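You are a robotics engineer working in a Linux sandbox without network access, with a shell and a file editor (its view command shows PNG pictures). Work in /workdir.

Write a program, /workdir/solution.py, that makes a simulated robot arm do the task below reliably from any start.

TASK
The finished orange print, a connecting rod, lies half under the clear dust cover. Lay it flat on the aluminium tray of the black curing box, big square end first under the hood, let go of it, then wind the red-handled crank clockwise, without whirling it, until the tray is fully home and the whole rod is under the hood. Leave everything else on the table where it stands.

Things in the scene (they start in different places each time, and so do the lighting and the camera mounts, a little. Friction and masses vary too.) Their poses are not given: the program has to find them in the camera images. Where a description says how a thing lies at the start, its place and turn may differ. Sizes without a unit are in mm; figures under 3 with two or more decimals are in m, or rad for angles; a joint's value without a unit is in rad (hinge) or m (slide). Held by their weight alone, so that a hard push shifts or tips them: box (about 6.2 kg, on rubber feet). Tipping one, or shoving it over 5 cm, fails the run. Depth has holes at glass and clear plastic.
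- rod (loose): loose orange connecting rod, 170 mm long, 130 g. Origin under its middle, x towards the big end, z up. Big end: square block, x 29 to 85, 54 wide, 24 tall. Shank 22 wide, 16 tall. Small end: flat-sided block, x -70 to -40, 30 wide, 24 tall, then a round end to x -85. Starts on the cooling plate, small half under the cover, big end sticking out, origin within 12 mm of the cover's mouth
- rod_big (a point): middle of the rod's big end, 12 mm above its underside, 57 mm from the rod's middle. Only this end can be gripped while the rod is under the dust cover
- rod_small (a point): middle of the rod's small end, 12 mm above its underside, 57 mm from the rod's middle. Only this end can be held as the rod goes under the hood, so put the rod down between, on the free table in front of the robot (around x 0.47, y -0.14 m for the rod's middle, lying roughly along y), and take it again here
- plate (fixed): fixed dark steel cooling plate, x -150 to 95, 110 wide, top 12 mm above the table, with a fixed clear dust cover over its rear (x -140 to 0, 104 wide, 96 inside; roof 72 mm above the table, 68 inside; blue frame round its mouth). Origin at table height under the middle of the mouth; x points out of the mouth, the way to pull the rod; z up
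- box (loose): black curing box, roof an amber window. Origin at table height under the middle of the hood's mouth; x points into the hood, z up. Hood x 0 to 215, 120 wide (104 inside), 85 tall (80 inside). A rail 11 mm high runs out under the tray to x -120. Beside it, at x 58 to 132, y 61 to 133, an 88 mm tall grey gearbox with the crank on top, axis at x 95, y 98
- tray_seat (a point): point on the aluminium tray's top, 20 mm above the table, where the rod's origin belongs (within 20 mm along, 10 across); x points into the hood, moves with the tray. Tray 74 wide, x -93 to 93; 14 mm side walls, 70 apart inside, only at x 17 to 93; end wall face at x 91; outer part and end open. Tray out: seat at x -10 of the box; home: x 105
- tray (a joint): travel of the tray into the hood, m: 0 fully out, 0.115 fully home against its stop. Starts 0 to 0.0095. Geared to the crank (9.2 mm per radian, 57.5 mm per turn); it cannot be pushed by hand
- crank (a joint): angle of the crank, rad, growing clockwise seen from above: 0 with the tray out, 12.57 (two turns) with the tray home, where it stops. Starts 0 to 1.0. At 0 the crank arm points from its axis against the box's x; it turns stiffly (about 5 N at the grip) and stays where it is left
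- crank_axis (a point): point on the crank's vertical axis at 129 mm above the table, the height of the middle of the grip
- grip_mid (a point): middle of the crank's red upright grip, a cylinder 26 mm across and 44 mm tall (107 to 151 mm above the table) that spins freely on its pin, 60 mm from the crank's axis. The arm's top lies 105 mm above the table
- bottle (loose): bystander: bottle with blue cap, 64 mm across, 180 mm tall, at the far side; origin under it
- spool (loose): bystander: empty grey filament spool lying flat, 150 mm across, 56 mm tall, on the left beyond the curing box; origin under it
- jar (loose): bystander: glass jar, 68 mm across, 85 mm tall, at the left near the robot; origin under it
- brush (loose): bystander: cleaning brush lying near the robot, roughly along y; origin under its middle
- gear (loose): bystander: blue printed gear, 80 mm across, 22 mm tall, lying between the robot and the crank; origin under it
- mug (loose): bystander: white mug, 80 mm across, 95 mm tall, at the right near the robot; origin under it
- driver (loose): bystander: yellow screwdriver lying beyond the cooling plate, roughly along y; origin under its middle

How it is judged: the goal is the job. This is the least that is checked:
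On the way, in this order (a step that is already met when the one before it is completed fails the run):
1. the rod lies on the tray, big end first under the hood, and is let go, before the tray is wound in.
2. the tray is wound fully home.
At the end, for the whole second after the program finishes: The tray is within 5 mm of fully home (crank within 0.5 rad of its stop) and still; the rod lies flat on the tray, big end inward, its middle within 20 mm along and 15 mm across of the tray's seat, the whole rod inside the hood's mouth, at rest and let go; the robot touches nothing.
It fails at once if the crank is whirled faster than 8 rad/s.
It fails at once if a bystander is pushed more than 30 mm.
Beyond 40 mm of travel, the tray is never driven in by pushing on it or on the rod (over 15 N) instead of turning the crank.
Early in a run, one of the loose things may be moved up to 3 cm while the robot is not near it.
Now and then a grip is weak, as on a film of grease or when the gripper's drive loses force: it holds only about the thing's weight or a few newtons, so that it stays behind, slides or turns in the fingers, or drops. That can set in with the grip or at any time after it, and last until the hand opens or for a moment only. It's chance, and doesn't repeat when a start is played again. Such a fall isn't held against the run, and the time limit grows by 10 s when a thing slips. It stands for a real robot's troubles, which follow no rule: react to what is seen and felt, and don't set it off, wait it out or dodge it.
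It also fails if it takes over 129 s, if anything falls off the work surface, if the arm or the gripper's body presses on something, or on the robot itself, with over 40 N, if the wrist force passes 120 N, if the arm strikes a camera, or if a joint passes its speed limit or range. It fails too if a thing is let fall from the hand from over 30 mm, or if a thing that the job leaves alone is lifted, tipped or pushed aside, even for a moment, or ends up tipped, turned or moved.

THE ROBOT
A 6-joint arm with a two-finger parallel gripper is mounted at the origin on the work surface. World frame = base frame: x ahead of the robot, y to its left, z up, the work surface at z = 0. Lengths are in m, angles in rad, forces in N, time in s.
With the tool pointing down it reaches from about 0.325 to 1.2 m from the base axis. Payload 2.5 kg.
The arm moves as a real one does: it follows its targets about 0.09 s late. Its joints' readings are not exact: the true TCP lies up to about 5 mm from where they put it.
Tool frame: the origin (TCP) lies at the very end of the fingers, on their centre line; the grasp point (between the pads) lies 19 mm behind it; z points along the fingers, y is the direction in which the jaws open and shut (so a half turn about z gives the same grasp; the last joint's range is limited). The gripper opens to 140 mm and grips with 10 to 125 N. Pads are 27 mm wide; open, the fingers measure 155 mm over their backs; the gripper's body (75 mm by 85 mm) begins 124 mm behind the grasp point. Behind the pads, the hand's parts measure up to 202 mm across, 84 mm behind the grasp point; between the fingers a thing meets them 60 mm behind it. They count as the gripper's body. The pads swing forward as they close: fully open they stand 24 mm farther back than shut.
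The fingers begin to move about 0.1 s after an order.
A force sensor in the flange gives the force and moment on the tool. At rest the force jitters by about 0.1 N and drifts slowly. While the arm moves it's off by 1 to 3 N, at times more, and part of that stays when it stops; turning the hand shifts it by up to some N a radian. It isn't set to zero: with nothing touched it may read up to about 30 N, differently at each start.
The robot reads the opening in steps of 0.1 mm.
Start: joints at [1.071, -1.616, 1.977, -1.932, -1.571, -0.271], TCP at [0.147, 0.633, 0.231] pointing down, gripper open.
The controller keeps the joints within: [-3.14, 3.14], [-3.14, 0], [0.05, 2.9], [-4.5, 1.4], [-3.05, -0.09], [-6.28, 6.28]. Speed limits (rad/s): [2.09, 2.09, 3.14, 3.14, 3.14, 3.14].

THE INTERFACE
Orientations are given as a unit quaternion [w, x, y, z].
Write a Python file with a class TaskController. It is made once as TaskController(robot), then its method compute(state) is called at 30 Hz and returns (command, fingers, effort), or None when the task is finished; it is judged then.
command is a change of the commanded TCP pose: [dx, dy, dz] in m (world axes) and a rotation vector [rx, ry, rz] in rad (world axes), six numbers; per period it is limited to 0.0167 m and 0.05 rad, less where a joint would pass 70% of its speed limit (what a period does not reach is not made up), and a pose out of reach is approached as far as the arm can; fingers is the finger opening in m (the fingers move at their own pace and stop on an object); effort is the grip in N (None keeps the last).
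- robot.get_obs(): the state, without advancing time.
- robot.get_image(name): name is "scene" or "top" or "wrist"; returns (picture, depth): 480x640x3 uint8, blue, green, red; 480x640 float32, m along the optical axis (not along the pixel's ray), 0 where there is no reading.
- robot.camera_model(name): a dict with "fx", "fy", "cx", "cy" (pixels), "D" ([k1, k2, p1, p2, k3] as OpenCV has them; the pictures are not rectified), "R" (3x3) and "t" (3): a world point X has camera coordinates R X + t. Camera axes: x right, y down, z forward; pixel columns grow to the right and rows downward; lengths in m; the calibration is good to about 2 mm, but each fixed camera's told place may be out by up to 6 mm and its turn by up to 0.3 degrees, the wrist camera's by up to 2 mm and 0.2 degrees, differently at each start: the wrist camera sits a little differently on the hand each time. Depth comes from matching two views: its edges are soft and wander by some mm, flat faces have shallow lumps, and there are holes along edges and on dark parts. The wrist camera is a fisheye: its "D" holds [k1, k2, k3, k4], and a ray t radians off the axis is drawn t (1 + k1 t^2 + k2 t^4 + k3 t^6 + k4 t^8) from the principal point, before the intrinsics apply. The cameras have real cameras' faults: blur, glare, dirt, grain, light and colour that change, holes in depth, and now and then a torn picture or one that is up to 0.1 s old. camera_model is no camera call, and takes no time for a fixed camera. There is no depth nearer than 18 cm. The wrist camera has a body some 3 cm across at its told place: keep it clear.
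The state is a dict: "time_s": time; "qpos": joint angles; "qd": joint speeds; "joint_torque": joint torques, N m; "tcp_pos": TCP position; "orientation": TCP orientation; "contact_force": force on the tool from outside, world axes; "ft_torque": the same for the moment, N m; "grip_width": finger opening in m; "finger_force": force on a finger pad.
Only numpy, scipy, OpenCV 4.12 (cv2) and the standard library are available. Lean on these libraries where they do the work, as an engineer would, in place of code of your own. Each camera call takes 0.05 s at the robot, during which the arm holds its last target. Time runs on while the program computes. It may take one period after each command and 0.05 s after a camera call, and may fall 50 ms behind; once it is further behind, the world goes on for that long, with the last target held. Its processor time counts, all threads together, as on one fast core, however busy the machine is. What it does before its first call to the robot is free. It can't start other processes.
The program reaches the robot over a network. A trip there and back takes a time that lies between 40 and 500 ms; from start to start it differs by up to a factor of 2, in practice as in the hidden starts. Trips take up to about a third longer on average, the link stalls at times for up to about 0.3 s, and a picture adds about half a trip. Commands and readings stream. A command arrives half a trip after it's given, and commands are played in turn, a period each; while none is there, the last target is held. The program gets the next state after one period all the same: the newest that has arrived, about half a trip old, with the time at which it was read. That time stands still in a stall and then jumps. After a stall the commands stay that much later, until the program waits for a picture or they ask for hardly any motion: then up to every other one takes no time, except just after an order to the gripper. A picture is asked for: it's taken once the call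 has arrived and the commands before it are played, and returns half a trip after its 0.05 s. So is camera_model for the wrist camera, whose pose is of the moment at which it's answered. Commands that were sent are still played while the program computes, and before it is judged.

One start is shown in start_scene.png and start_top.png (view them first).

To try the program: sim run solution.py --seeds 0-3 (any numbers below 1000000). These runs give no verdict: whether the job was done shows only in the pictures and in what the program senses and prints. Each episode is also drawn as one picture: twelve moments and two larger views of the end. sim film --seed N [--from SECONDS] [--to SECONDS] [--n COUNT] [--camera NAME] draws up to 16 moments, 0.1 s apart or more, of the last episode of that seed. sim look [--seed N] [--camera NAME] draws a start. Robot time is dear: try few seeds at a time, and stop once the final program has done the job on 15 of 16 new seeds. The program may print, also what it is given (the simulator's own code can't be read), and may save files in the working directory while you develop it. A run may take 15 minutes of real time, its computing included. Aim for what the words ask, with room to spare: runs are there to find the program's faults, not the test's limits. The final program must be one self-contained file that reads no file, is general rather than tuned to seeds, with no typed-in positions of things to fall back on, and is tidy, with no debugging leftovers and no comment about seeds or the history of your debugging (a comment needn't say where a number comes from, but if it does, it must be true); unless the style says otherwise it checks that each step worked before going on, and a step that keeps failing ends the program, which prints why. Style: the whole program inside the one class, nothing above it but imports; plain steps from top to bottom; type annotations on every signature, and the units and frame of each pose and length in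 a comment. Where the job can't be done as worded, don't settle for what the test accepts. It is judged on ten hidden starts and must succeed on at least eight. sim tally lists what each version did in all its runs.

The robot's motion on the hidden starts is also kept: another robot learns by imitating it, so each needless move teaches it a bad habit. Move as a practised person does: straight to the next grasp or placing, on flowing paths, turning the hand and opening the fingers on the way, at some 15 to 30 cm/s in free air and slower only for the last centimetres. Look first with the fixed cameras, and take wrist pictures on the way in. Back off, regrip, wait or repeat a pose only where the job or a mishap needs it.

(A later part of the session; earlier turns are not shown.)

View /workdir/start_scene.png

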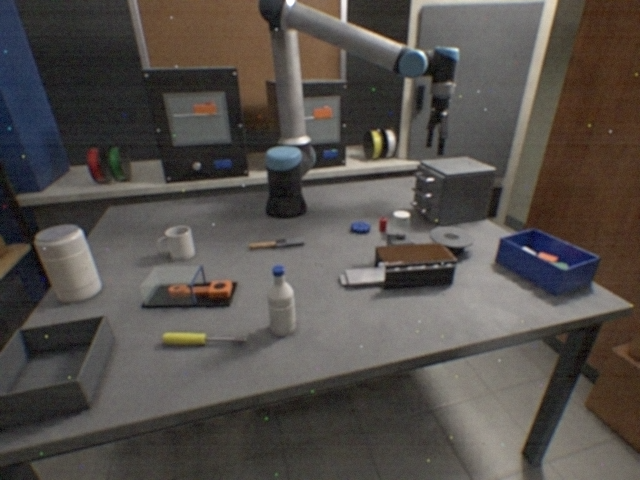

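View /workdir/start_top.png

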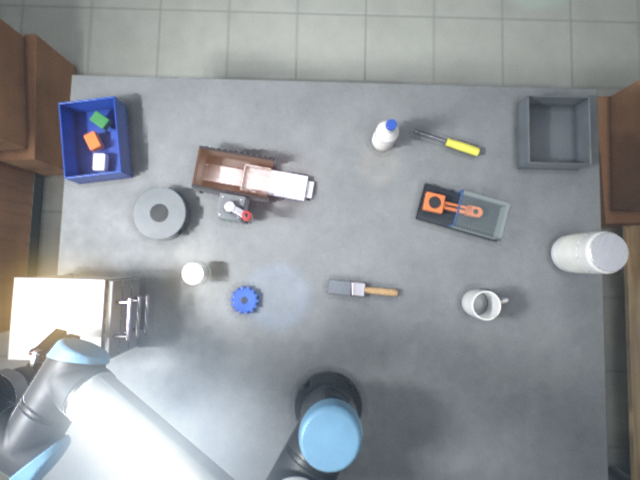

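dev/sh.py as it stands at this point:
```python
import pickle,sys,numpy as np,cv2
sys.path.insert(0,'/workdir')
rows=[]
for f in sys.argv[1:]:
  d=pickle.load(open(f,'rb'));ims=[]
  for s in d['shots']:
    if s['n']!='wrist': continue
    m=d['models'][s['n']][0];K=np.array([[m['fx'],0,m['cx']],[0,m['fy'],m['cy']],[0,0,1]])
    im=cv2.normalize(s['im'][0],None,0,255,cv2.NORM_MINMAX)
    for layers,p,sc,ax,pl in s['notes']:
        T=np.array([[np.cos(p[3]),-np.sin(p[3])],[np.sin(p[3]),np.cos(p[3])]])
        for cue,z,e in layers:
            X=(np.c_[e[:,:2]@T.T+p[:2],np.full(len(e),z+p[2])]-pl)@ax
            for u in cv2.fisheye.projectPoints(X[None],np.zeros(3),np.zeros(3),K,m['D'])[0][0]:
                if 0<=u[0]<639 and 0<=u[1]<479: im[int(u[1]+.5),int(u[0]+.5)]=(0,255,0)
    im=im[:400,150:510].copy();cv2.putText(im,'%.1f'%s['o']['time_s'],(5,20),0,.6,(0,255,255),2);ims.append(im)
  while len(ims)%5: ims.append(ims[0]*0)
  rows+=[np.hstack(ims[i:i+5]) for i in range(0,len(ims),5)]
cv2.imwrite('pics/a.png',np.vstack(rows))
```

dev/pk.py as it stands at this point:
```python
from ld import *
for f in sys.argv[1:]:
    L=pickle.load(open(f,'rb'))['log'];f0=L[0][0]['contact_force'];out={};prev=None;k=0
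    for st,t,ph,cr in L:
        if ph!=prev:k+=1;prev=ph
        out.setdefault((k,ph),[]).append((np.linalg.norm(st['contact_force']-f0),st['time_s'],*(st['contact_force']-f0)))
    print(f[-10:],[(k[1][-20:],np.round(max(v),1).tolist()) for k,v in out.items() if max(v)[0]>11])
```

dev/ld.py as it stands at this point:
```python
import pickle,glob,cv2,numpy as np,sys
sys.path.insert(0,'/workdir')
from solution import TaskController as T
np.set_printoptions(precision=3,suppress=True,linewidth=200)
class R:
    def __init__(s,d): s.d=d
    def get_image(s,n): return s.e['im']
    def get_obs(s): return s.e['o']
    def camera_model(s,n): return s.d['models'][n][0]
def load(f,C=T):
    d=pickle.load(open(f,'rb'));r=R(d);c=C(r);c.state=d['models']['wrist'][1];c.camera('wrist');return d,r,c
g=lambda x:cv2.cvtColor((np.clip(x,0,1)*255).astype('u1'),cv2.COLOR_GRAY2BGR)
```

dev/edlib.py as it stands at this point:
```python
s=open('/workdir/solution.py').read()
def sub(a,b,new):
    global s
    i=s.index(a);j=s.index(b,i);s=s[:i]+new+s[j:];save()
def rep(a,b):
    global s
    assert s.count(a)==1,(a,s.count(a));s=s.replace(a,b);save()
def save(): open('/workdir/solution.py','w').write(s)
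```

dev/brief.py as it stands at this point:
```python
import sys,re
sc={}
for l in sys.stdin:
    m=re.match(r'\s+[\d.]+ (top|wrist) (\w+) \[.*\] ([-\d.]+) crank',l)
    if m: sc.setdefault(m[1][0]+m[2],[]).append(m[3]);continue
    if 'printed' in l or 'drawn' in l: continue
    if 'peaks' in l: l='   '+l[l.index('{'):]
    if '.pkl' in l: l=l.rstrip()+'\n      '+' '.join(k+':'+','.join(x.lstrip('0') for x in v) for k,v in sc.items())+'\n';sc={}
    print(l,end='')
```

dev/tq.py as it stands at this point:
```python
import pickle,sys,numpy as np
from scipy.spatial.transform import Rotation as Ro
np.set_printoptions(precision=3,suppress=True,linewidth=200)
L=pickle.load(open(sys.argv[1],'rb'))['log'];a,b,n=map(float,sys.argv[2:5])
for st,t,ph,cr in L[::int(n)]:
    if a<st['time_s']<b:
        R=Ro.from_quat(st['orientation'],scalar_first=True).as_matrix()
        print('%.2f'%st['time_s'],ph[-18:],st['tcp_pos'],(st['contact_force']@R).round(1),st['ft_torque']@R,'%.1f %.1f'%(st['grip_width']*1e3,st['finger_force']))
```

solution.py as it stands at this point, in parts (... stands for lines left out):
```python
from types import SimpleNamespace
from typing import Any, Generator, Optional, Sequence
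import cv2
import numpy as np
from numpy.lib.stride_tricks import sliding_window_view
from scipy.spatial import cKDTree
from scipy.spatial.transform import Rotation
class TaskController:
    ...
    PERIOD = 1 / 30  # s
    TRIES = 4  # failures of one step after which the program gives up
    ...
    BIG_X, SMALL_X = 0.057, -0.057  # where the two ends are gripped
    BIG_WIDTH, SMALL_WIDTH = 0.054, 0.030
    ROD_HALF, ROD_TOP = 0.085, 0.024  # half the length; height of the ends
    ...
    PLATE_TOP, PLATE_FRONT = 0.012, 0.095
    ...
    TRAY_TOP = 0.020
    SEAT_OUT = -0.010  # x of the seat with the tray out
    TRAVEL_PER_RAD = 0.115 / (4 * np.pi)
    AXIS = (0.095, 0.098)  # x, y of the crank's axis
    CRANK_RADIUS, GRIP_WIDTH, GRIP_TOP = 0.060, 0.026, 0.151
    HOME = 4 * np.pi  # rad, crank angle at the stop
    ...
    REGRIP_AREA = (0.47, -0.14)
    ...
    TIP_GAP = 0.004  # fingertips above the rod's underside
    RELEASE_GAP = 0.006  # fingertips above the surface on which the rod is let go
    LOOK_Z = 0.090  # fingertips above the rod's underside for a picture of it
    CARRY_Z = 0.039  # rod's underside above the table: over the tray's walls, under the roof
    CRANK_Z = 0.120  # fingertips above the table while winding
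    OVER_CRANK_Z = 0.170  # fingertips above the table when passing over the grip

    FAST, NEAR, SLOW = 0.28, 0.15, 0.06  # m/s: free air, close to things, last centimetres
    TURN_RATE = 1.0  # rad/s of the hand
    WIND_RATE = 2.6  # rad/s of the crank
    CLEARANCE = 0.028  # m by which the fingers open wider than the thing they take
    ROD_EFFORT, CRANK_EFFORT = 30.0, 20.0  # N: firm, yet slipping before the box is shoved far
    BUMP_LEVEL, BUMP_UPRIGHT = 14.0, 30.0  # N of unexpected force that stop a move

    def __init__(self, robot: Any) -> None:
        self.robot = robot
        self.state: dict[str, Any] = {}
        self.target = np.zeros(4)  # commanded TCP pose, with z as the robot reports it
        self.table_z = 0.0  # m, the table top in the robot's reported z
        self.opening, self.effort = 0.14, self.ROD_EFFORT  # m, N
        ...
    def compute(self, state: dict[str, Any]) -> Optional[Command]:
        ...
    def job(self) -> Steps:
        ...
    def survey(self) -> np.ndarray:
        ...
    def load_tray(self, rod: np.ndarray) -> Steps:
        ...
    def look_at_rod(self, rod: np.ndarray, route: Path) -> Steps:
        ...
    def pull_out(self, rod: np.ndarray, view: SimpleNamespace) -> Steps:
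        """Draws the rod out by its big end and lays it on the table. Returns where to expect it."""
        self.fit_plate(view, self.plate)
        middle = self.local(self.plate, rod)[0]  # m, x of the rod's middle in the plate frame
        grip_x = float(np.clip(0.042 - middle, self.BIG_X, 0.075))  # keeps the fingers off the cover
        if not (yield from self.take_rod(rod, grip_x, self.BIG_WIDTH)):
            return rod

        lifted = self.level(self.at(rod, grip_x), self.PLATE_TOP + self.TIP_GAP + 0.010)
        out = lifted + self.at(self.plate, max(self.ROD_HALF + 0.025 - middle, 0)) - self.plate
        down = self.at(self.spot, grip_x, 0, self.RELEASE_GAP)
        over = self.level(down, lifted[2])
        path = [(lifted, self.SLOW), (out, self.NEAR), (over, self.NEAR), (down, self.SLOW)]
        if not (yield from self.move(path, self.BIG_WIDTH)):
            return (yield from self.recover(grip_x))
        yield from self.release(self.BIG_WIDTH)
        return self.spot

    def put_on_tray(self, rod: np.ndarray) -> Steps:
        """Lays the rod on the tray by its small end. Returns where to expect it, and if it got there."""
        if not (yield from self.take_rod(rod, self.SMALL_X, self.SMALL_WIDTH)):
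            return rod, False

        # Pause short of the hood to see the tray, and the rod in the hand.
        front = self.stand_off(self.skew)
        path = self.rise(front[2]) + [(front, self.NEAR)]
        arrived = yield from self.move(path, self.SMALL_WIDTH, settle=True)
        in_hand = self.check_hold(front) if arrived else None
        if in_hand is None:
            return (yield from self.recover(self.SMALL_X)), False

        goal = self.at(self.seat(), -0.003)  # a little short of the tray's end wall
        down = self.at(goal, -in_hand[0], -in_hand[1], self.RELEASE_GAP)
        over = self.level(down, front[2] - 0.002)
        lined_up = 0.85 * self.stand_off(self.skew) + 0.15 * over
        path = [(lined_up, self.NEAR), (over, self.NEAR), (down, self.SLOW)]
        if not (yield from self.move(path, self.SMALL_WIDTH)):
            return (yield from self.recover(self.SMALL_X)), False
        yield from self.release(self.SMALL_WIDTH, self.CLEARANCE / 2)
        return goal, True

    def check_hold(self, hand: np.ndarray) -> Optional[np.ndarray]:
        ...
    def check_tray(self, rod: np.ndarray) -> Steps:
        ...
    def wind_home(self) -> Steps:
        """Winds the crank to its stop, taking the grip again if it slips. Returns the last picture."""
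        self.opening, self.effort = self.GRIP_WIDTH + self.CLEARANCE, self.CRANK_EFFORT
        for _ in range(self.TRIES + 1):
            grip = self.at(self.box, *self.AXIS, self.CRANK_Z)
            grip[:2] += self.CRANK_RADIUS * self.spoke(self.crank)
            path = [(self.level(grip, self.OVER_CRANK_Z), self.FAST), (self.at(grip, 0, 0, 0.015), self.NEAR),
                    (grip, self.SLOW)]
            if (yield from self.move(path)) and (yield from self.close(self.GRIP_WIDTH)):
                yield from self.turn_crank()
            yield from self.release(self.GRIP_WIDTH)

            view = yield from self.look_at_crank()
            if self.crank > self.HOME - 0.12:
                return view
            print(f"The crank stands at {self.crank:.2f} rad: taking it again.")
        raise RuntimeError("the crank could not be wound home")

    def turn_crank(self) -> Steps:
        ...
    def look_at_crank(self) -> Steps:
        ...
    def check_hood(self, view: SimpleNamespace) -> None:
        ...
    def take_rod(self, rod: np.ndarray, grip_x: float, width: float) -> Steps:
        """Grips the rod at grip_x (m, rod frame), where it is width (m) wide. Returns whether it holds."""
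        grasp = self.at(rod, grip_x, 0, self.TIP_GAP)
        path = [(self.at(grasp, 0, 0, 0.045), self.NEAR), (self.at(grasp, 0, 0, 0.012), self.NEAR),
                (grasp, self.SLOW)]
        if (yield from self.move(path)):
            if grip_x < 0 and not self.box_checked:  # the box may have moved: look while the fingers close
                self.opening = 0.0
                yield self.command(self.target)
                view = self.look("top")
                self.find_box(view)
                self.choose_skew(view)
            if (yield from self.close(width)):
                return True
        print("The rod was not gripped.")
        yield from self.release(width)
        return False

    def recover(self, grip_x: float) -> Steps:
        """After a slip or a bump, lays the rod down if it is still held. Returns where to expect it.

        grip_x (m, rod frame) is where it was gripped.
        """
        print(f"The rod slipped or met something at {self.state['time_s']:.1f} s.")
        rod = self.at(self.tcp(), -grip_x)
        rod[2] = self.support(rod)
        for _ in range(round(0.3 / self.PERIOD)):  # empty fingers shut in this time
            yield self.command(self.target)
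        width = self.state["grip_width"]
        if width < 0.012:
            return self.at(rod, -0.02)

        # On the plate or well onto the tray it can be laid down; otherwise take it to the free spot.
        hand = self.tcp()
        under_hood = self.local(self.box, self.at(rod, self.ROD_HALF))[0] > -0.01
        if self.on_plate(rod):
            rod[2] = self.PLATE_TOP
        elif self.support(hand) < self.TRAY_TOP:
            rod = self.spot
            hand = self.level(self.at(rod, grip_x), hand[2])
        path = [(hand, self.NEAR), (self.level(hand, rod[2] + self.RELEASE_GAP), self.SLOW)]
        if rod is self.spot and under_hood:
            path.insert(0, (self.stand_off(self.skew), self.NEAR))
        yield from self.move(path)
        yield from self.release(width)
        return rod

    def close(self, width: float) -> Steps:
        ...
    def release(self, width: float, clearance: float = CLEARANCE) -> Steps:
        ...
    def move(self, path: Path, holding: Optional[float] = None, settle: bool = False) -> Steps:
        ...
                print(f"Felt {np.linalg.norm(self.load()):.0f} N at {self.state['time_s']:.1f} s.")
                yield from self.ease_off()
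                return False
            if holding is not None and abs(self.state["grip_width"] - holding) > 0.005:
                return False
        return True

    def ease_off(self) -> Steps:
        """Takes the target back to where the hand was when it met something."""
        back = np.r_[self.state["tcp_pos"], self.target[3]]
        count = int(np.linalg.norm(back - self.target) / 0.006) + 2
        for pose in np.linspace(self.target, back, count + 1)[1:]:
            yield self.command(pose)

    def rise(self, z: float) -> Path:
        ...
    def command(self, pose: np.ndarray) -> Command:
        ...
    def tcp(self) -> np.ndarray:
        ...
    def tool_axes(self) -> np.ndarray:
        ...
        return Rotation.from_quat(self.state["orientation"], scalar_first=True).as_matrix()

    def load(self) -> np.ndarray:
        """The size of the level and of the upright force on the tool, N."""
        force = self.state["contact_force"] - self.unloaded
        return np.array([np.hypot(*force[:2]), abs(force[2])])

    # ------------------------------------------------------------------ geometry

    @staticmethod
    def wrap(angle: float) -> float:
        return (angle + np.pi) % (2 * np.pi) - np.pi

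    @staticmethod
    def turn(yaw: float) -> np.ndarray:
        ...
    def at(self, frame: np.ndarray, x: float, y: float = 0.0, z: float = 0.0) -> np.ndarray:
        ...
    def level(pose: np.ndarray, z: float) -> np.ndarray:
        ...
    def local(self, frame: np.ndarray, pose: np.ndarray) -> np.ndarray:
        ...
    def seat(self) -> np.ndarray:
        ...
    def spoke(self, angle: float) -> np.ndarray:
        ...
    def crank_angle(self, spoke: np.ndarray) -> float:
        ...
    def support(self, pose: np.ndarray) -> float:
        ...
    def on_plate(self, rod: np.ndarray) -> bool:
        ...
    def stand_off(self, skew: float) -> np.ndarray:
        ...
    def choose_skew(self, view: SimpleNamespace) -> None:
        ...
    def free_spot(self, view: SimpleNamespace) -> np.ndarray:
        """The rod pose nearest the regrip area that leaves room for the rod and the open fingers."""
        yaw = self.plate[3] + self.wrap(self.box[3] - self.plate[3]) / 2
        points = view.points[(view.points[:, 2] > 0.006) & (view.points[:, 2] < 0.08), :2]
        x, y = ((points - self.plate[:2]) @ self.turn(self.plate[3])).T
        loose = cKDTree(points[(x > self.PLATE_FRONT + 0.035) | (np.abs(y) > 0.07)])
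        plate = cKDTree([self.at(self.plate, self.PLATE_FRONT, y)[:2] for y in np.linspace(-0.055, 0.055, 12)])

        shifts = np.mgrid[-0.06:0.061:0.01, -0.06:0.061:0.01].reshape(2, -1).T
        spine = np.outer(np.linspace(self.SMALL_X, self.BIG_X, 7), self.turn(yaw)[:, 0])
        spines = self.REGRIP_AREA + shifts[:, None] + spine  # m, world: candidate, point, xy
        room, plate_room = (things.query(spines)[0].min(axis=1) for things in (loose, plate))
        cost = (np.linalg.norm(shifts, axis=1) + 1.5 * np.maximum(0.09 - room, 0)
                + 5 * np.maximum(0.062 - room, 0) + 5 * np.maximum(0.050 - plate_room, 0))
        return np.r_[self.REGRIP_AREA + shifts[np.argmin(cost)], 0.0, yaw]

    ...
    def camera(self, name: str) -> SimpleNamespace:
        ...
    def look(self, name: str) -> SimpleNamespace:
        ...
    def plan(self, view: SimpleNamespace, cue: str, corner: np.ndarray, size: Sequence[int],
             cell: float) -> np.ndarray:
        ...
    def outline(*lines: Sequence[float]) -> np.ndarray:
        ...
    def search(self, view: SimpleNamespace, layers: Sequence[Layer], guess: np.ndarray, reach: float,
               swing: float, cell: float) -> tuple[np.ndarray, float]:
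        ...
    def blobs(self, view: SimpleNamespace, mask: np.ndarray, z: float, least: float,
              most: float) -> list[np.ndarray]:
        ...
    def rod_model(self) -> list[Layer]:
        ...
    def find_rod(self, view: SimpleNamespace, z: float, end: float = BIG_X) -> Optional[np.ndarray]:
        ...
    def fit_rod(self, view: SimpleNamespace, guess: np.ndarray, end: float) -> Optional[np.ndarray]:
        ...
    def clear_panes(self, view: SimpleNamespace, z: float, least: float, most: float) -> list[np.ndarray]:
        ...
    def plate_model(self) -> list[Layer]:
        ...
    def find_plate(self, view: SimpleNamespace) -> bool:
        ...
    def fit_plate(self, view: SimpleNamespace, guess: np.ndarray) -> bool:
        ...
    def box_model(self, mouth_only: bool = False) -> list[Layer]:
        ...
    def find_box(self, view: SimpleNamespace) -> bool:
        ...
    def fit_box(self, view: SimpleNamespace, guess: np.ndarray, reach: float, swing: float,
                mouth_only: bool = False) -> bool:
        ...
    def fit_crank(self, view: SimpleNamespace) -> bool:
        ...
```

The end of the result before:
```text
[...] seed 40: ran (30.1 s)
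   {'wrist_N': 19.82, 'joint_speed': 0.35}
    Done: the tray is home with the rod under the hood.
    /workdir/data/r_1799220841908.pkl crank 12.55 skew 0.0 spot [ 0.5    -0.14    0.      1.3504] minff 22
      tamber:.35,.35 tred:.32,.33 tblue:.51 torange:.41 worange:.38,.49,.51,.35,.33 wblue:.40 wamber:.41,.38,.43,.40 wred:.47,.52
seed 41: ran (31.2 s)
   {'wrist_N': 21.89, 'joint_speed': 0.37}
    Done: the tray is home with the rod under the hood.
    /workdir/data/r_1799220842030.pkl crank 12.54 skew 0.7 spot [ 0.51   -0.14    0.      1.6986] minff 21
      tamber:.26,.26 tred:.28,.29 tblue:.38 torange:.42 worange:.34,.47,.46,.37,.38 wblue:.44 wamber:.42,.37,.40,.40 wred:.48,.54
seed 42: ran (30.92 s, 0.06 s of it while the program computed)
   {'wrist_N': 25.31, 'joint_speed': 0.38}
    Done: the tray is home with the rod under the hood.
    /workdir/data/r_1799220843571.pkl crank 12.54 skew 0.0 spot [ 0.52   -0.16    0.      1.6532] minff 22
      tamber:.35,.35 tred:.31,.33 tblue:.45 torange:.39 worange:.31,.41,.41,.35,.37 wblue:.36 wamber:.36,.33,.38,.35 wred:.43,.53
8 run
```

```bash
cd /workdir; python3 dev/sh.py data/r_1799220842030.pkl data/r_1799220816359.pkl data/r_1799220817849.pkl; python3 dev/pk.py data/r_17992208*; sim film --seed 41 --from 13 --to 20 --n 12 --camera top; cd dev; python3 - <<'E'
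from ld import *
L=pickle.load(open('../data/r_1799220842274.pkl','rb'))['log']
print([(round(l[0]['time_s'],1),l[2],round(l[0]['finger_force'])) for l in L[::4] if l[2] in ('pull_out/move','put_on_tray/move','turn_crank') and l[0]['finger_force']<19])
E
```

View /workdir/pics/a.png

```text
816359.pkl [('pull_out/release', [25.6, 9.9, -4.6, 3.9, 24.9]), ('close', [11.1, 20.2, -6.7, -2.2, 8.5]), ('turn_crank', [14.2, 26.0, 10.8, -0.3, -9.2]), ('turn_crank/ease_off', [19.9, 26.1, 15.5, -0.1, -12.6]), ('release', [22.2, 26.1, 17.3, 0.0, -13.9])]
816391.pkl [('l_out/take_rod/close', [13.5, 6.5, 4.6, 5.0, 11.7]), ('close', [14.7, 19.8, -13.1, -0.2, 6.7]), ('turn_crank', [11.4, 25.7, 9.1, -0.4, -6.8]), ('turn_crank/ease_off', [19.7, 25.8, 15.7, -0.2, -12.0]), ('release', [25.0, 25.8, 20.3, -0.3, -14.7])]
816976.pkl [('turn_crank', [15.2, 26.7, 11.1, 0.0, -10.4]), ('turn_crank/ease_off', [21.5, 26.7, 16.0, 0.6, -14.3]), ('release', [22.9, 26.8, 17.0, 1.2, -15.3])]
817849.pkl [('_tray/take_rod/close', [20.6, 12.4, -5.3, 7.2, 18.5]), ('close', [13.6, 19.4, -8.9, -1.9, 10.1]), ('turn_crank', [14.2, 25.5, 12.2, 1.7, -6.9]), ('turn_crank/ease_off', [19.8, 25.6, 16.5, 2.4, -10.7]), ('release', [23.9, 25.6, 19.9, 3.8, -12.7])]
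841908.pkl [('l_out/take_rod/close', [14.3, 6.8, -1.0, 1.9, 14.1]), ('turn_crank', [12.6, 26.7, 10.7, -1.3, -6.6]), ('turn_crank/ease_off', [19.4, 26.8, 16.0, -1.6, -10.8]), ('release', [22.2, 26.8, 18.0, -1.9, -12.8])]
842030.pkl [('turn_crank', [13.1, 27.6, 11.0, 0.2, -7.2]), ('turn_crank/ease_off', [20.4, 27.7, 16.9, 1.5, -11.3]), ('release', [24.1, 27.7, 19.6, 2.2, -13.9])]
842274.pkl [('pull_out/release', [33.9, 9.0, -6.9, 4.7, 32.9]), ('_tray/take_rod/close', [18.0, 12.2, -3.4, 3.8, 17.3]), ('turn_crank', [14.0, 20.4, -9.8, -4.6, 8.9]), ('turn_crank/ease_off', [19.7, 25.4, 15.9, -0.2, -11.6]), ('release', [23.0, 25.5, 18.6, -0.1, -13.5])]
843571.pkl [('turn_crank', [27.2, 22.1, 22.6, 3.4, -14.8]), ('turn_crank/ease_off', [21.3, 27.4, 17.3, 1.6, -12.4]), ('release', [23.3, 27.4, 18.7, 2.3, -13.7])]
picture: /workdir/pics/part_0_41.png
[(7.5, 'pull_out/move', 12), (7.7, 'pull_out/move', 12), (7.8, 'pull_out/move', 12)]
```

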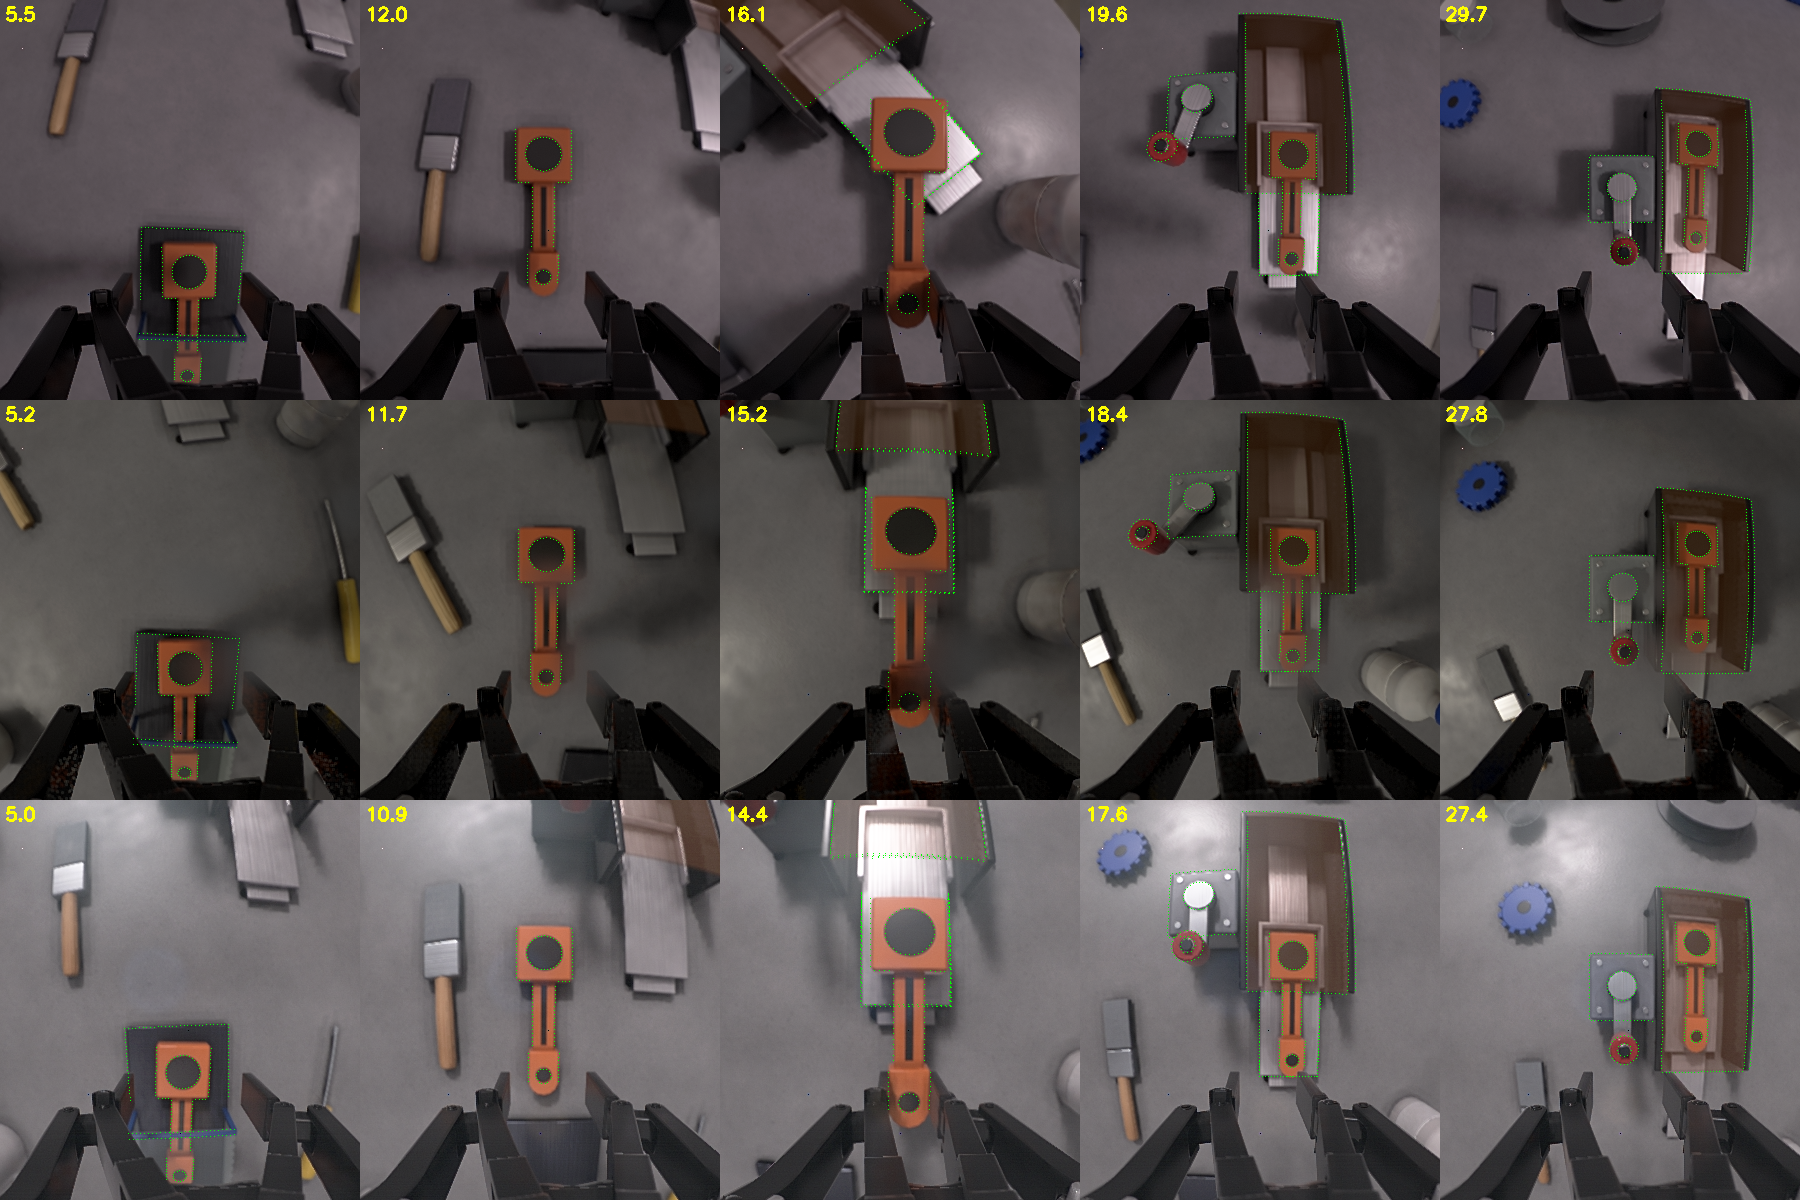

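```bash
cd /workdir/dev; python3 - <<'E'
from edlib import *
rep('''        cost = (np.linalg.norm(shifts, axis=1) + 1.5 * np.maximum(0.09 - room, 0)
                + 5 * np.maximum(0.062 - room, 0) + 5 * np.maximum(0.050 - plate_room, 0))
''','''        hood_room = (self.box[:2] - spines[:, -1]) @ self.turn(self.box[3])[:, 0]  # to swing in before it
        lacking = np.maximum(np.array([0.062 - room, 0.050 - plate_room, 0.070 - hood_room]), 0).sum(axis=0)
        cost = np.linalg.norm(shifts, axis=1) + 1.5 * np.maximum(0.09 - room, 0) + 5 * lacking
''')
E
cat > inj.py <<'E'

Logged=TaskController
class TaskController(Logged):
    # FAULTS: (phase, ticks into that phase (cumulative), ticks long, opening)
    def compute(s,st):
        c=super().compute(st)
        if c is None: return c
        if not hasattr(s,'cnt'): s.cnt={}
        s.cnt[s.ph]=s.cnt.get(s.ph,0)+1
        for k,(ph,a,n,w) in enumerate(FAULTS):
            if s.ph==ph and s.cnt[ph]==a: s.act=[n,w];print('INJECT %.1f'%st['time_s'],ph,w)
        act=getattr(s,'act',None)
        if act and act[0]>0:
            act[0]-=1
            if c[1]>0: act[0]=0
            else: c=(c[0],act[1],c[2])
        return c
E
cat > fi.sh <<'E'
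cd /workdir; (cat solution.py; echo "VERB=0"; echo "FAULTS=$2"; cat dev/tail.py dev/inj.py) > dev/run_$1.py; sim run dev/run_$1.py --seeds $1 > dev/out_$1.txt; echo "== $2"; python3 dev/brief.py < dev/out_$1.txt
E
cd ..; P="'pull_out/move'"; Q="'put_on_tray/move'"; C="'turn_crank'"
sh dev/fi.sh 51 "[($P,1,10,0.06),($Q,25,8,0.031),($C,30,20,0.032)]" > dev/o1 &
sh dev/fi.sh 52 "[($P,32,10,0.06),($Q,1,300,0.0298),($C,62,3,0.029)]" > dev/o2 &
sh dev/fi.sh 53 "[($P,20,10,0.06),($Q,75,12,0.04),($C,100,300,0.0258)]" > dev/o3 &
sh dev/fi.sh 54 "[($P,1,300,0.0538),($Q,40,12,0.04),($C,135,12,0.032)]" > dev/o4 & wait; cat dev/o[1-4]
```

```text
== [('pull_out/move',1,10,0.06),('put_on_tray/move',25,8,0.031),('turn_crank',30,20,0.032)]
seed 51: ran (41.31 s, 0.06 s of it while the program computed)
   {'wrist_N': 77.58, 'joint_speed': 0.38}
    INJECT 6.7 pull_out/move 0.06
    The rod slipped or met something at 7.1 s.
    Felt 39 N at 7.8 s.
    INJECT 17.8 put_on_tray/move 0.031
    The rod slipped or met something at 18.4 s.
    INJECT 28.7 turn_crank 0.032
    The crank stands at 3.09 rad: taking it again.
    Done: the tray is home with the rod under the hood.
    /workdir/data/r_1799220911630.pkl crank 12.56 skew 0.0 spot [ 0.49   -0.14    0.      1.4874] minff 0
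      tamber:.35,.32,.33 tred:.29,.26,.27 tblue:.46 torange:.37 worange:.35,.36,.43,.41,.48,.35,.38 wblue:.33,.33 wamber:.43,.41,.41,.34,.40 wred:.49,.54,.54
1 run
== [('pull_out/move',32,10,0.06),('put_on_tray/move',1,300,0.0298),('turn_crank',62,3,0.029)]
seed 52: ran (17.12 s, 0.1 s of it while the program computed)
   {'wrist_N': 31.15, 'joint_speed': 0.35}
    INJECT 7.9 pull_out/move 0.06
    The rod slipped or met something at 8.3 s.
    Stopped at 14.8 s: the rod cannot be found
    /workdir/data/r_1799220894973.pkl crank 0.13 skew 0.0 spot [ 0.47   -0.14    0.      1.2961] minff 0
      tamber:.30 tred:.28 tblue:.43 torange:.44 worange:.34,.06,.12,.06,.12,.06,.12,.06,.12 wblue:.35
1 run
== [('pull_out/move',20,10,0.06),('put_on_tray/move',75,12,0.04),('turn_crank',100,300,0.0258)]
seed 53: stopped at 22.27 s: the force at the wrist passed 120 N (22.27 s)
   {'wrist_N': 122.31, 'joint_speed': 0.37}
    INJECT 7.4 pull_out/move 0.06
    The rod slipped or met something at 7.8 s.
    INJECT 20.7 put_on_tray/move 0.04
    The rod slipped or met something at 21.1 s.
    Felt 50 N at 22.1 s.
1 run
== [('pull_out/move',1,300,0.0538),('put_on_tray/move',40,12,0.04),('turn_crank',135,12,0.032)]
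seed 54: ran (40.69 s, 0.12 s of it while the program computed)
   {'wrist_N': 31.53, 'joint_speed': 0.41}
    INJECT 6.6 pull_out/move 0.0538
    INJECT 13.8 put_on_tray/move 0.04
    The rod slipped or met something at 14.2 s.
    INJECT 32.1 turn_crank 0.032
    The crank stands at 11.27 rad: taking it again.
    Done: the tray is home with the rod under the hood.
    /workdir/data/r_1799220914191.pkl crank 12.56 skew 0.0 spot [ 0.47   -0.14    0.      1.4607] minff 0
      tamber:.31,.31,.32 tred:.25,.25,.27 tblue:.45 torange:.36 worange:.32,.47,.05,.34,.50,.35,.32 wblue:.47 wamber:.42,.41,.40,.39,.38 wred:.49,.38,.53
1 run
```

```bash
cd /workdir; python3 dev/sh.py data/r_1799220894973.pkl data/r_1799220914191.pkl; cat dev/out_52.txt | cut -c1-150; python3 dev/tq.py data/r_1799220911630.pkl 6.6 8.6 2
```

View /workdir/pics/a.png

```text
seed 52: ran (17.12 s, 0.1 s of it while the program computed)
  peaks (forces smoothed over 0.04 s; joint_speed as a share of its limit): {'wrist_N': 31.15, 'joint_speed': 0.35}
  printed:
       0.6 top amber [0.5832 0.1445 0.     1.3234] 0.30 crank 0.50
       0.6 top red [0.4896 0.2057 0.     1.3234] 0.28 crank 0.50
       0.6 top blue [ 0.5599 -0.3325  0.      1.2689] 0.43 crank 0.13
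       0.6 top orange [ 0.5522 -0.3363  0.012   1.2687] 0.44 crank 0.13
       5.2 wrist orange [ 0.5524 -0.3378  0.0124  1.2663] 0.34 crank 0.13
       5.2 wrist blue [ 0.5601 -0.3366  0.      1.2658] 0.35 crank 0.13
    INJECT 7.9 pull_out/move 0.06
    The rod slipped or met something at 8.3 s.
       11.2 wrist orange [ 0.5439 -0.2383  0.012   1.1195] 0.06 crank 0.13
       11.2 wrist orange [ 0.5619 -0.2248  0.      2.4605] 0.12 crank 0.13
       12.6 wrist orange [ 0.5435 -0.2381  0.012   1.1173] 0.06 crank 0.13
       12.6 wrist orange [ 0.5615 -0.2244  0.      2.4604] 0.12 crank 0.13
       13.9 wrist orange [ 0.5434 -0.2381  0.012   1.1157] 0.06 crank 0.13
       13.9 wrist orange [ 0.5614 -0.2244  0.      2.4595] 0.12 crank 0.13
       15.2 wrist orange [ 0.5435 -0.2381  0.012   1.1163] 0.06 crank 0.13
       15.2 wrist orange [ 0.5614 -0.2243  0.      2.4596] 0.12 crank 0.13
    Stopped at 14.8 s: the rod cannot be found
    /workdir/data/r_1799220894973.pkl crank 0.13 skew 0.0 spot [ 0.47   -0.14    0.      1.2961] minff 0
seed 52 drawn, picture: /workdir/pics/film_76_52.png
1 run
6.61 out/take_rod/close [ 0.531 -0.34   0.012] [-2.4  1.5 -2.4] [0.03  0.181 0.069] 63.8 0.0
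6.68 out/take_rod/close [ 0.531 -0.34   0.012] [-2.8  1.9 -1.2] [-0.014  0.168  0.069] 52.7 31.0
6.74 pull_out/move [ 0.531 -0.34   0.012] [-2.8  2.4 -4.7] [-0.037  0.142  0.08 ] 52.7 31.3
6.81 pull_out/move [ 0.531 -0.34   0.012] [-2.6  2.4 -4.6] [-0.033  0.15   0.073] 52.7 31.3
6.88 pull_out/move [ 0.531 -0.34   0.012] [-2.7  2.4 -4.7] [-0.034  0.128  0.073] 52.7 31.3
6.94 pull_out/move [ 0.531 -0.34   0.012] [-2.6  2.3 -4.6] [-0.043  0.125  0.068] 52.7 31.3
7.01 pull_out/move [ 0.531 -0.34   0.012] [-2.9  2.4 -3.5] [-0.097  0.036  0.061] 52.7 31.2
7.08 pull_out/recover [ 0.531 -0.34   0.012] [-2.4  1.7 -1.9] [0.05  0.21  0.084] 59.4 0.0
7.15 pull_out/recover [ 0.531 -0.34   0.013] [-2.8  1.3 -1.8] [0.029 0.201 0.078] 60.0 0.0
7.21 pull_out/recover [ 0.531 -0.34   0.015] [-3.3  1.4 -2.6] [0.038 0.126 0.076] 60.0 0.0
7.28 pull_out/recover [ 0.531 -0.338  0.018] [-3.9  1.  -2.5] [0.028 0.06  0.077] 60.0 0.0
7.34 pull_out/recover [ 0.531 -0.334  0.02 ] [-2.   1.8 -2.7] [0.011 0.38  0.073] 60.0 0.0
7.41 l_out/recover/move [ 0.531 -0.332  0.021] [-3.8  1.3 -5.3] [0.021 0.146 0.123] 52.3 31.3
7.48 l_out/recover/move [ 0.531 -0.332  0.021] [-3.8  1.6 -3.9] [-0.017 -0.002  0.063] 52.3 31.6
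7.54 l_out/recover/move [ 0.531 -0.332  0.021] [-3.8  1.5 -3.8] [0.032 0.1   0.076] 52.3 31.6
7.61 l_out/recover/move [ 0.531 -0.332  0.021] [-3.3  1.3 -4.4] [0.078 0.217 0.067] 52.3 31.7
7.67 l_out/recover/move [ 0.531 -0.332  0.021] [-2.3  0.8 -6.4] [0.323 0.558 0.07 ] 52.3 31.8
7.74 l_out/recover/move [ 0.531 -0.332  0.021] [  0.2  -0.6 -15.8] [0.885 1.42  0.144] 52.3 32.6
7.81 over/move/ease_off [ 0.532 -0.333  0.02 ] [  6.2  -3.3 -40.1] [2.247 3.468 0.234] 52.3 34.6
7.87 over/move/ease_off [ 0.532 -0.334  0.02 ] [ 13.6  -6.6 -68.9] [3.363 5.919 0.215] 52.3 37.1
7.94 ut/recover/release [ 0.534 -0.335  0.019] [ 10.8  -7.1 -71. ] [2.621 4.904 0.284] 52.3 37.7
8.01 ut/recover/release [ 0.534 -0.336  0.018] [ 11.2  -7.6 -70.4] [3.686 4.784 0.347] 52.3 38.2
8.07 ut/recover/release [ 0.534 -0.336  0.018] [  8.1  -5.7 -67.2] [3.032 3.661 0.369] 52.3 38.5
8.14 ut/recover/release [ 0.533 -0.335  0.019] [-3.4  1.2 -2.2] [-0.046 -0.158  0.062] 52.3 33.1
8.21 ut/recover/release [ 0.532 -0.333  0.02 ] [-2.6  1.5 -1.7] [0.059 0.268 0.079] 52.3 33.0
8.28 ut/recover/release [ 0.532 -0.333  0.02 ] [-2.9  1.8 -2.2] [0.047 0.21  0.086] 62.2 0.0
8.34 look_at_rod/move [ 0.532 -0.333  0.02 ] [-3.   1.4 -2.3] [0.034 0.213 0.076] 78.9 0.0
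8.41 look_at_rod/move [ 0.532 -0.333  0.02 ] [-2.9  1.5 -2.3] [0.028 0.214 0.079] 85.6 0.0
8.47 look_at_rod/move [ 0.532 -0.333  0.02 ] [-2.8  1.2 -1.8] [0.034 0.192 0.081] 85.6 0.0
8.54 look_at_rod/move [ 0.532 -0.333  0.02 ] [-3.   1.3 -2.2] [0.025 0.2   0.073] 85.6 0.0
```

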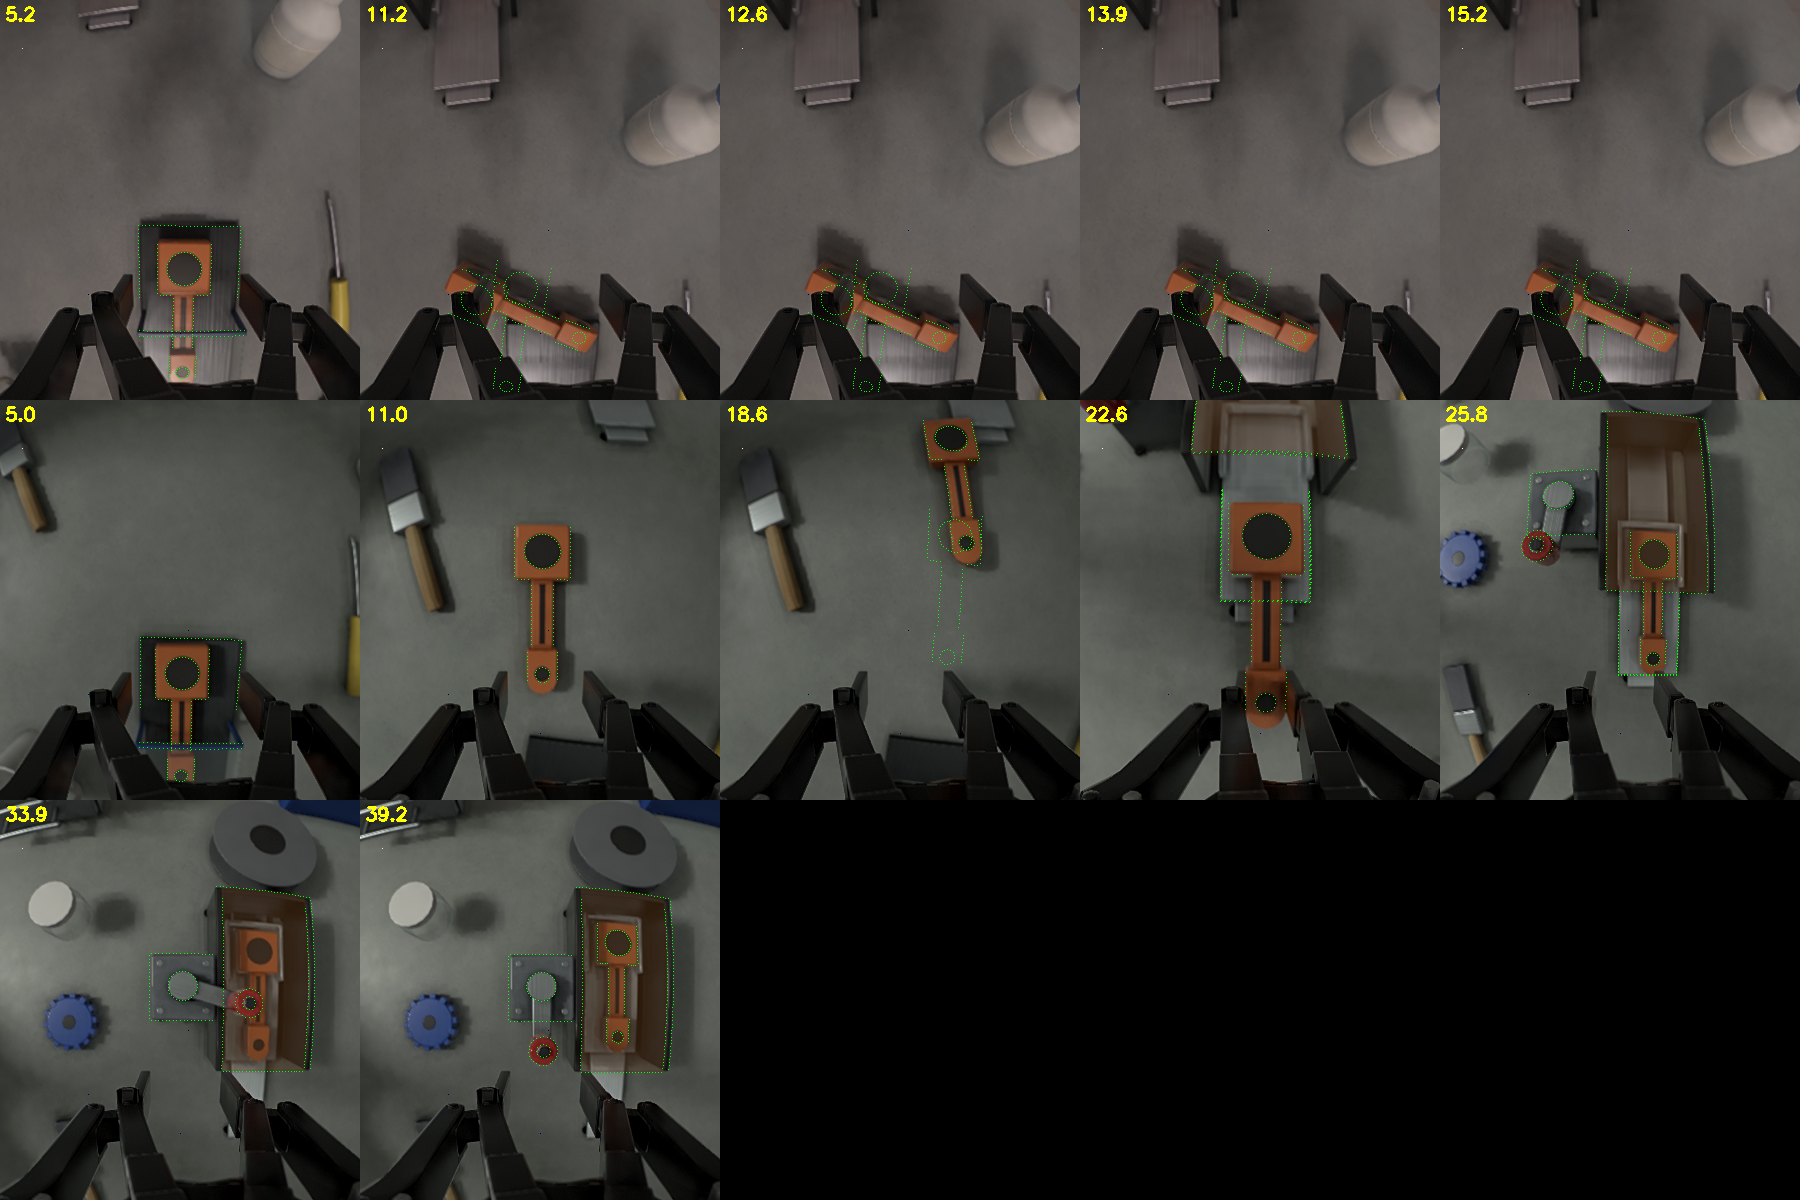

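```bash
cd /workdir/dev; python3 - <<'E'
from edlib import *
rep('''    BUMP_LEVEL, BUMP_UPRIGHT = 14.0, 30.0  # N of unexpected force that stop a move
''','''    LIGHT_EFFORT = 12.0  # N for laying down: a rod that has slid in the fingers slides back
    BUMP = 14.0  # N of unexpected force that stops a move
''')
sub("    def move(","    def ease_off",'''    def move(self, path: Path, holding: Optional[float] = None, settle: bool = False,
             lay_down: bool = False) -> Steps:
        """Flows along a path, rounding its corners.

        Returns False on a bump, or when the thing of width holding (m) has slipped. settle lets
        the lagging arm come to rest for a picture. With lay_down the last leg is made with a
        light grip, and may end early on the surface.
        """
        times, corners = [0.0], [self.target]
        for pose, speed in path:
            leg = pose + [0, 0, self.table_z, 0] - corners[-1]
            leg[3] = self.wrap(leg[3])
            times.append(times[-1] + max(np.linalg.norm(leg[:3]) / speed, abs(leg[3]) / self.TURN_RATE))
            corners.append(corners[-1] + leg)
        window = np.hanning(13)[1:-1]
        ticks = np.arange(2 - len(window), times[-1] / self.PERIOD + len(window) + 2 * settle) * self.PERIOD
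        poses = np.column_stack([np.convolve(np.interp(ticks, times, axis), window / window.sum(), "valid")
                                 for axis in np.transpose(corners)])

        limit = self.load() + self.BUMP
        for pose, time in zip(poses, ticks[len(window) - 1:]):
            landing = lay_down and time >= times[-2]
            if landing:
                self.effort = self.LIGHT_EFFORT
            yield self.command(pose)
            if self.load() > limit:
                landed = landing and (self.state["contact_force"] - self.unloaded)[2] > 0.8 * self.load()
                if not landed:
                    print(f"Felt {self.load():.0f} N at {self.state['time_s']:.1f} s.")
                yield from self.ease_off()
                return landed
            if holding is not None and abs(self.state["grip_width"] - holding) > 0.005:
                return False
        return True

''')
sub("    def load(","    # ------------------------------------------------------------------ geometry",'''    def load(self) -> float:
        """The size of the force on the tool, N."""
        return float(np.linalg.norm(self.state["contact_force"] - self.unloaded))

''')
rep("self.move(path, self.BIG_WIDTH))","self.move(path, self.BIG_WIDTH, lay_down=True))")
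rep("self.move(path, self.SMALL_WIDTH))","self.move(path, self.SMALL_WIDTH, lay_down=True))")
rep('''        yield from self.move(path)
        yield from self.release(width)''','''        yield from self.move(path, lay_down=True)
        yield from self.release(width)''')
rep("rod[2] + self.RELEASE_GAP), self.SLOW)]","rod[2] + self.RELEASE_GAP), self.SLOW / 2)]")
rep('''        grasp = self.at(rod, grip_x, 0, self.TIP_GAP)
''','''        self.effort = self.ROD_EFFORT
        grasp = self.at(rod, grip_x, 0, self.TIP_GAP)
''')
E
cd ..; P="'pull_out/move'"; Q="'put_on_tray/move'"; C="'turn_crank'"
sh dev/fi.sh 51 "[($P,1,10,0.06),($Q,25,8,0.0301),($C,62,3,0.029)]" > dev/o1 &
sh dev/fi.sh 52 "[($P,32,10,0.0541),($Q,1,300,0.0299),($C,62,3,0.0262)]" > dev/o2 &
sh dev/fi.sh 53 "[($P,55,6,0.0541),($Q,75,12,0.04),($C,100,300,0.0259)]" > dev/o3 &
sh dev/fi.sh 54 "[($Q,15,6,0.03),($C,20,6,0.0261)]" > dev/o4 & wait; cat dev/o[1-4]; python3 dev/pk.py $(grep -ho '/workdir/data/r_[0-9]*.pkl' dev/o[1-4])
```

```text
== [('pull_out/move',1,10,0.06),('put_on_tray/move',25,8,0.0301),('turn_crank',62,3,0.029)]
seed 51: ran (40.37 s, 0.05 s of it while the program computed)
   {'wrist_N': 74.95, 'joint_speed': 0.38}
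    INJECT 6.7 pull_out/move 0.06
    The rod slipped or met something at 7.1 s.
    INJECT 17.7 put_on_tray/move 0.0301
    Felt 19 N at 18.3 s.
    The rod slipped or met something at 18.6 s.
    INJECT 33.1 turn_crank 0.029
    Done: the tray is home with the rod under the hood.
    /workdir/data/r_1799220999252.pkl crank 12.57 skew 0.0 spot [ 0.49   -0.14    0.      1.4874] minff 0
      tamber:.35,.36,.32 tred:.29,.26,.25 tblue:.46 torange:.37 worange:.35,.36,.43,.45,.49,.36,.39 wblue:.33,.33 wamber:.42,.41,.40,.40 wred:.50,.53
1 run
== [('pull_out/move',32,10,0.0541),('put_on_tray/move',1,300,0.0299),('turn_crank',62,3,0.0262)]
seed 52: ran (40.0 s, 0.05 s of it while the program computed)
   {'wrist_N': 86.17, 'joint_speed': 0.35}
    INJECT 7.8 pull_out/move 0.0541
    INJECT 13.0 put_on_tray/move 0.0299
    The rod slipped or met something at 16.4 s.
    INJECT 32.5 turn_crank 0.0262
    Done: the tray is home with the rod under the hood.
    /workdir/data/r_1799220991756.pkl crank 12.55 skew 0.0 spot [ 0.47   -0.14    0.      1.2961] minff 0
      tamber:.30,.31 tred:.28,.22 tblue:.43 torange:.44 worange:.34,.46,.10,.10,.10,.07,.40,.49,.38,.39 wblue:.35 wamber:.50,.46,.45,.45,.34,.35,.37 wred:.48,.55
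1 run
== [('pull_out/move',55,6,0.0541),('put_on_tray/move',75,12,0.04),('turn_crank',100,300,0.0259)]
seed 53: ran (74.43 s, 0.05 s of it while the program computed)
   {'wrist_N': 23.71, 'joint_speed': 0.37}
    INJECT 8.5 pull_out/move 0.0541
    The rod slipped or met something at 13.3 s.
    INJECT 18.1 put_on_tray/move 0.04
    The rod slipped or met something at 18.9 s.
    Felt 36 N at 28.9 s.
    The rod slipped or met something at 29.3 s.
    The rod slipped or met something at 39.8 s.
    The rod slipped or met something at 50.0 s.
    Felt 19 N at 58.7 s.
    The rod slipped or met something at 59.0 s.
    The rod slipped or met something at 68.9 s.
    Stopped at 72.8 s: the rod could not be laid on the tray
    /workdir/data/r_1799221027536.pkl crank 0.59 skew 0.0 spot [ 0.47   -0.13    0.      1.7933] minff 3
      tamber:.32,.32,.32 tred:.34,.34,.34 tblue:.26 torange:.44 worange:.34,.49,.48,.37,.00,.20,.31,.47,.48,.47,.48,.48,.47,.48,.48,.48,.49,.48,.47,.48 wblue:.29 wamber:.42,.37,.33,.07,.07,.07,.07,.08,.09,.03,.03,.03
1 run
== [('put_on_tray/move',15,6,0.03),('turn_crank',20,6,0.0261)]
seed 54: ran (42.9 s, 0.07 s of it while the program computed)
   {'wrist_N': 27.93, 'joint_speed': 0.41}
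    INJECT 13.0 put_on_tray/move 0.03
    Felt 38 N at 14.3 s.
    The rod slipped or met something at 14.6 s.
    INJECT 29.2 turn_crank 0.0261
    The crank stands at 1.37 rad: taking it again.
    Done: the tray is home with the rod under the hood.
    /workdir/data/r_1799220994760.pkl crank 12.56 skew 0.0 spot [ 0.47   -0.14    0.      1.4607] minff 0
      tamber:.31,.31,.31 tred:.25,.25,.27 tblue:.45 torange:.36 worange:.32,.46,.45,.51,.35,.31 wblue:.47 wamber:.40,.41,.40,.34,.38 wred:.50,.54,.53
1 run
999252.pkl [('ecover/move/ease_off', [35.3, 7.8, -4.3, 8.8, 33.9]), ('_out/recover/release', [79.7, 8.0, -10.0, 19.5, 76.6]), ('_tray/take_rod/close', [11.2, 16.9, 1.1, 2.4, 10.9]), ('n_tray/move/ease_off', [24.5, 18.3, -23.4, -6.6, 3.2]), ('ecover/move/ease_off', [35.7, 20.9, -4.6, 5.0, 35.0]), ('tray/recover/release', [38.0, 21.1, -5.2, 1.6, 37.6]), ('turn_crank', [37.4, 34.4, -21.6, -13.8, 27.2]), ('turn_crank/ease_off', [17.2, 37.2, 16.4, 0.6, -5.1]), ('release', [24.3, 37.3, 22.2, 0.8, -9.8])]
991756.pkl [('pull_out/release', [88.0, 9.7, -18.6, 10.8, 85.3]), ('put_on_tray/move', [16.1, 14.7, -6.6, -14.2, 3.9]), ('turn_crank', [52.4, 33.9, -36.7, -8.5, 36.4]), ('turn_crank/ease_off', [17.7, 36.7, 15.7, -3.9, -7.2]), ('release', [23.0, 36.7, 20.1, -4.2, -10.5])]
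027536.pkl [('pull_out/release', [23.3, 9.3, -4.8, 1.6, 22.8]), ('n_tray/move/ease_off', [37.8, 28.9, -1.1, -36.6, -9.6]), ('_tray/take_rod/close', [11.7, 36.2, -0.3, 1.9, 11.5]), ('_tray/take_rod/close', [11.6, 56.6, -0.6, 2.1, 11.4]), ('put_on_tray/move', [15.5, 58.7, -13.3, -7.9, 0.9]), ('n_tray/move/ease_off', [27.3, 58.8, -15.0, -22.6, 3.0]), ('put_on_tray/recover', [17.2, 59.0, -7.5, -15.5, 1.0]), ('tray/recover/release', [13.2, 62.4, -3.1, 1.1, 12.7])]
994760.pkl [('l_out/take_rod/close', [14.0, 6.5, 5.0, 3.6, 12.6]), ('_tray/take_rod/close', [15.3, 12.5, 3.0, 1.8, 14.8]), ('n_tray/move/ease_off', [38.1, 14.3, -14.5, -33.8, 10.0]), ('_tray/take_rod/close', [16.0, 20.5, 3.1, 1.8, 15.6]), ('turn_crank', [19.4, 29.6, 17.4, 1.3, -8.6]), ('close', [12.0, 34.0, 11.9, 0.4, 0.1]), ('turn_crank', [15.8, 39.6, 12.9, 1.5, -9.0]), ('turn_crank/ease_off', [21.5, 39.6, 17.4, 2.9, -12.3]), ('release', [25.0, 39.7, 19.9, 3.7, -14.7])]
```

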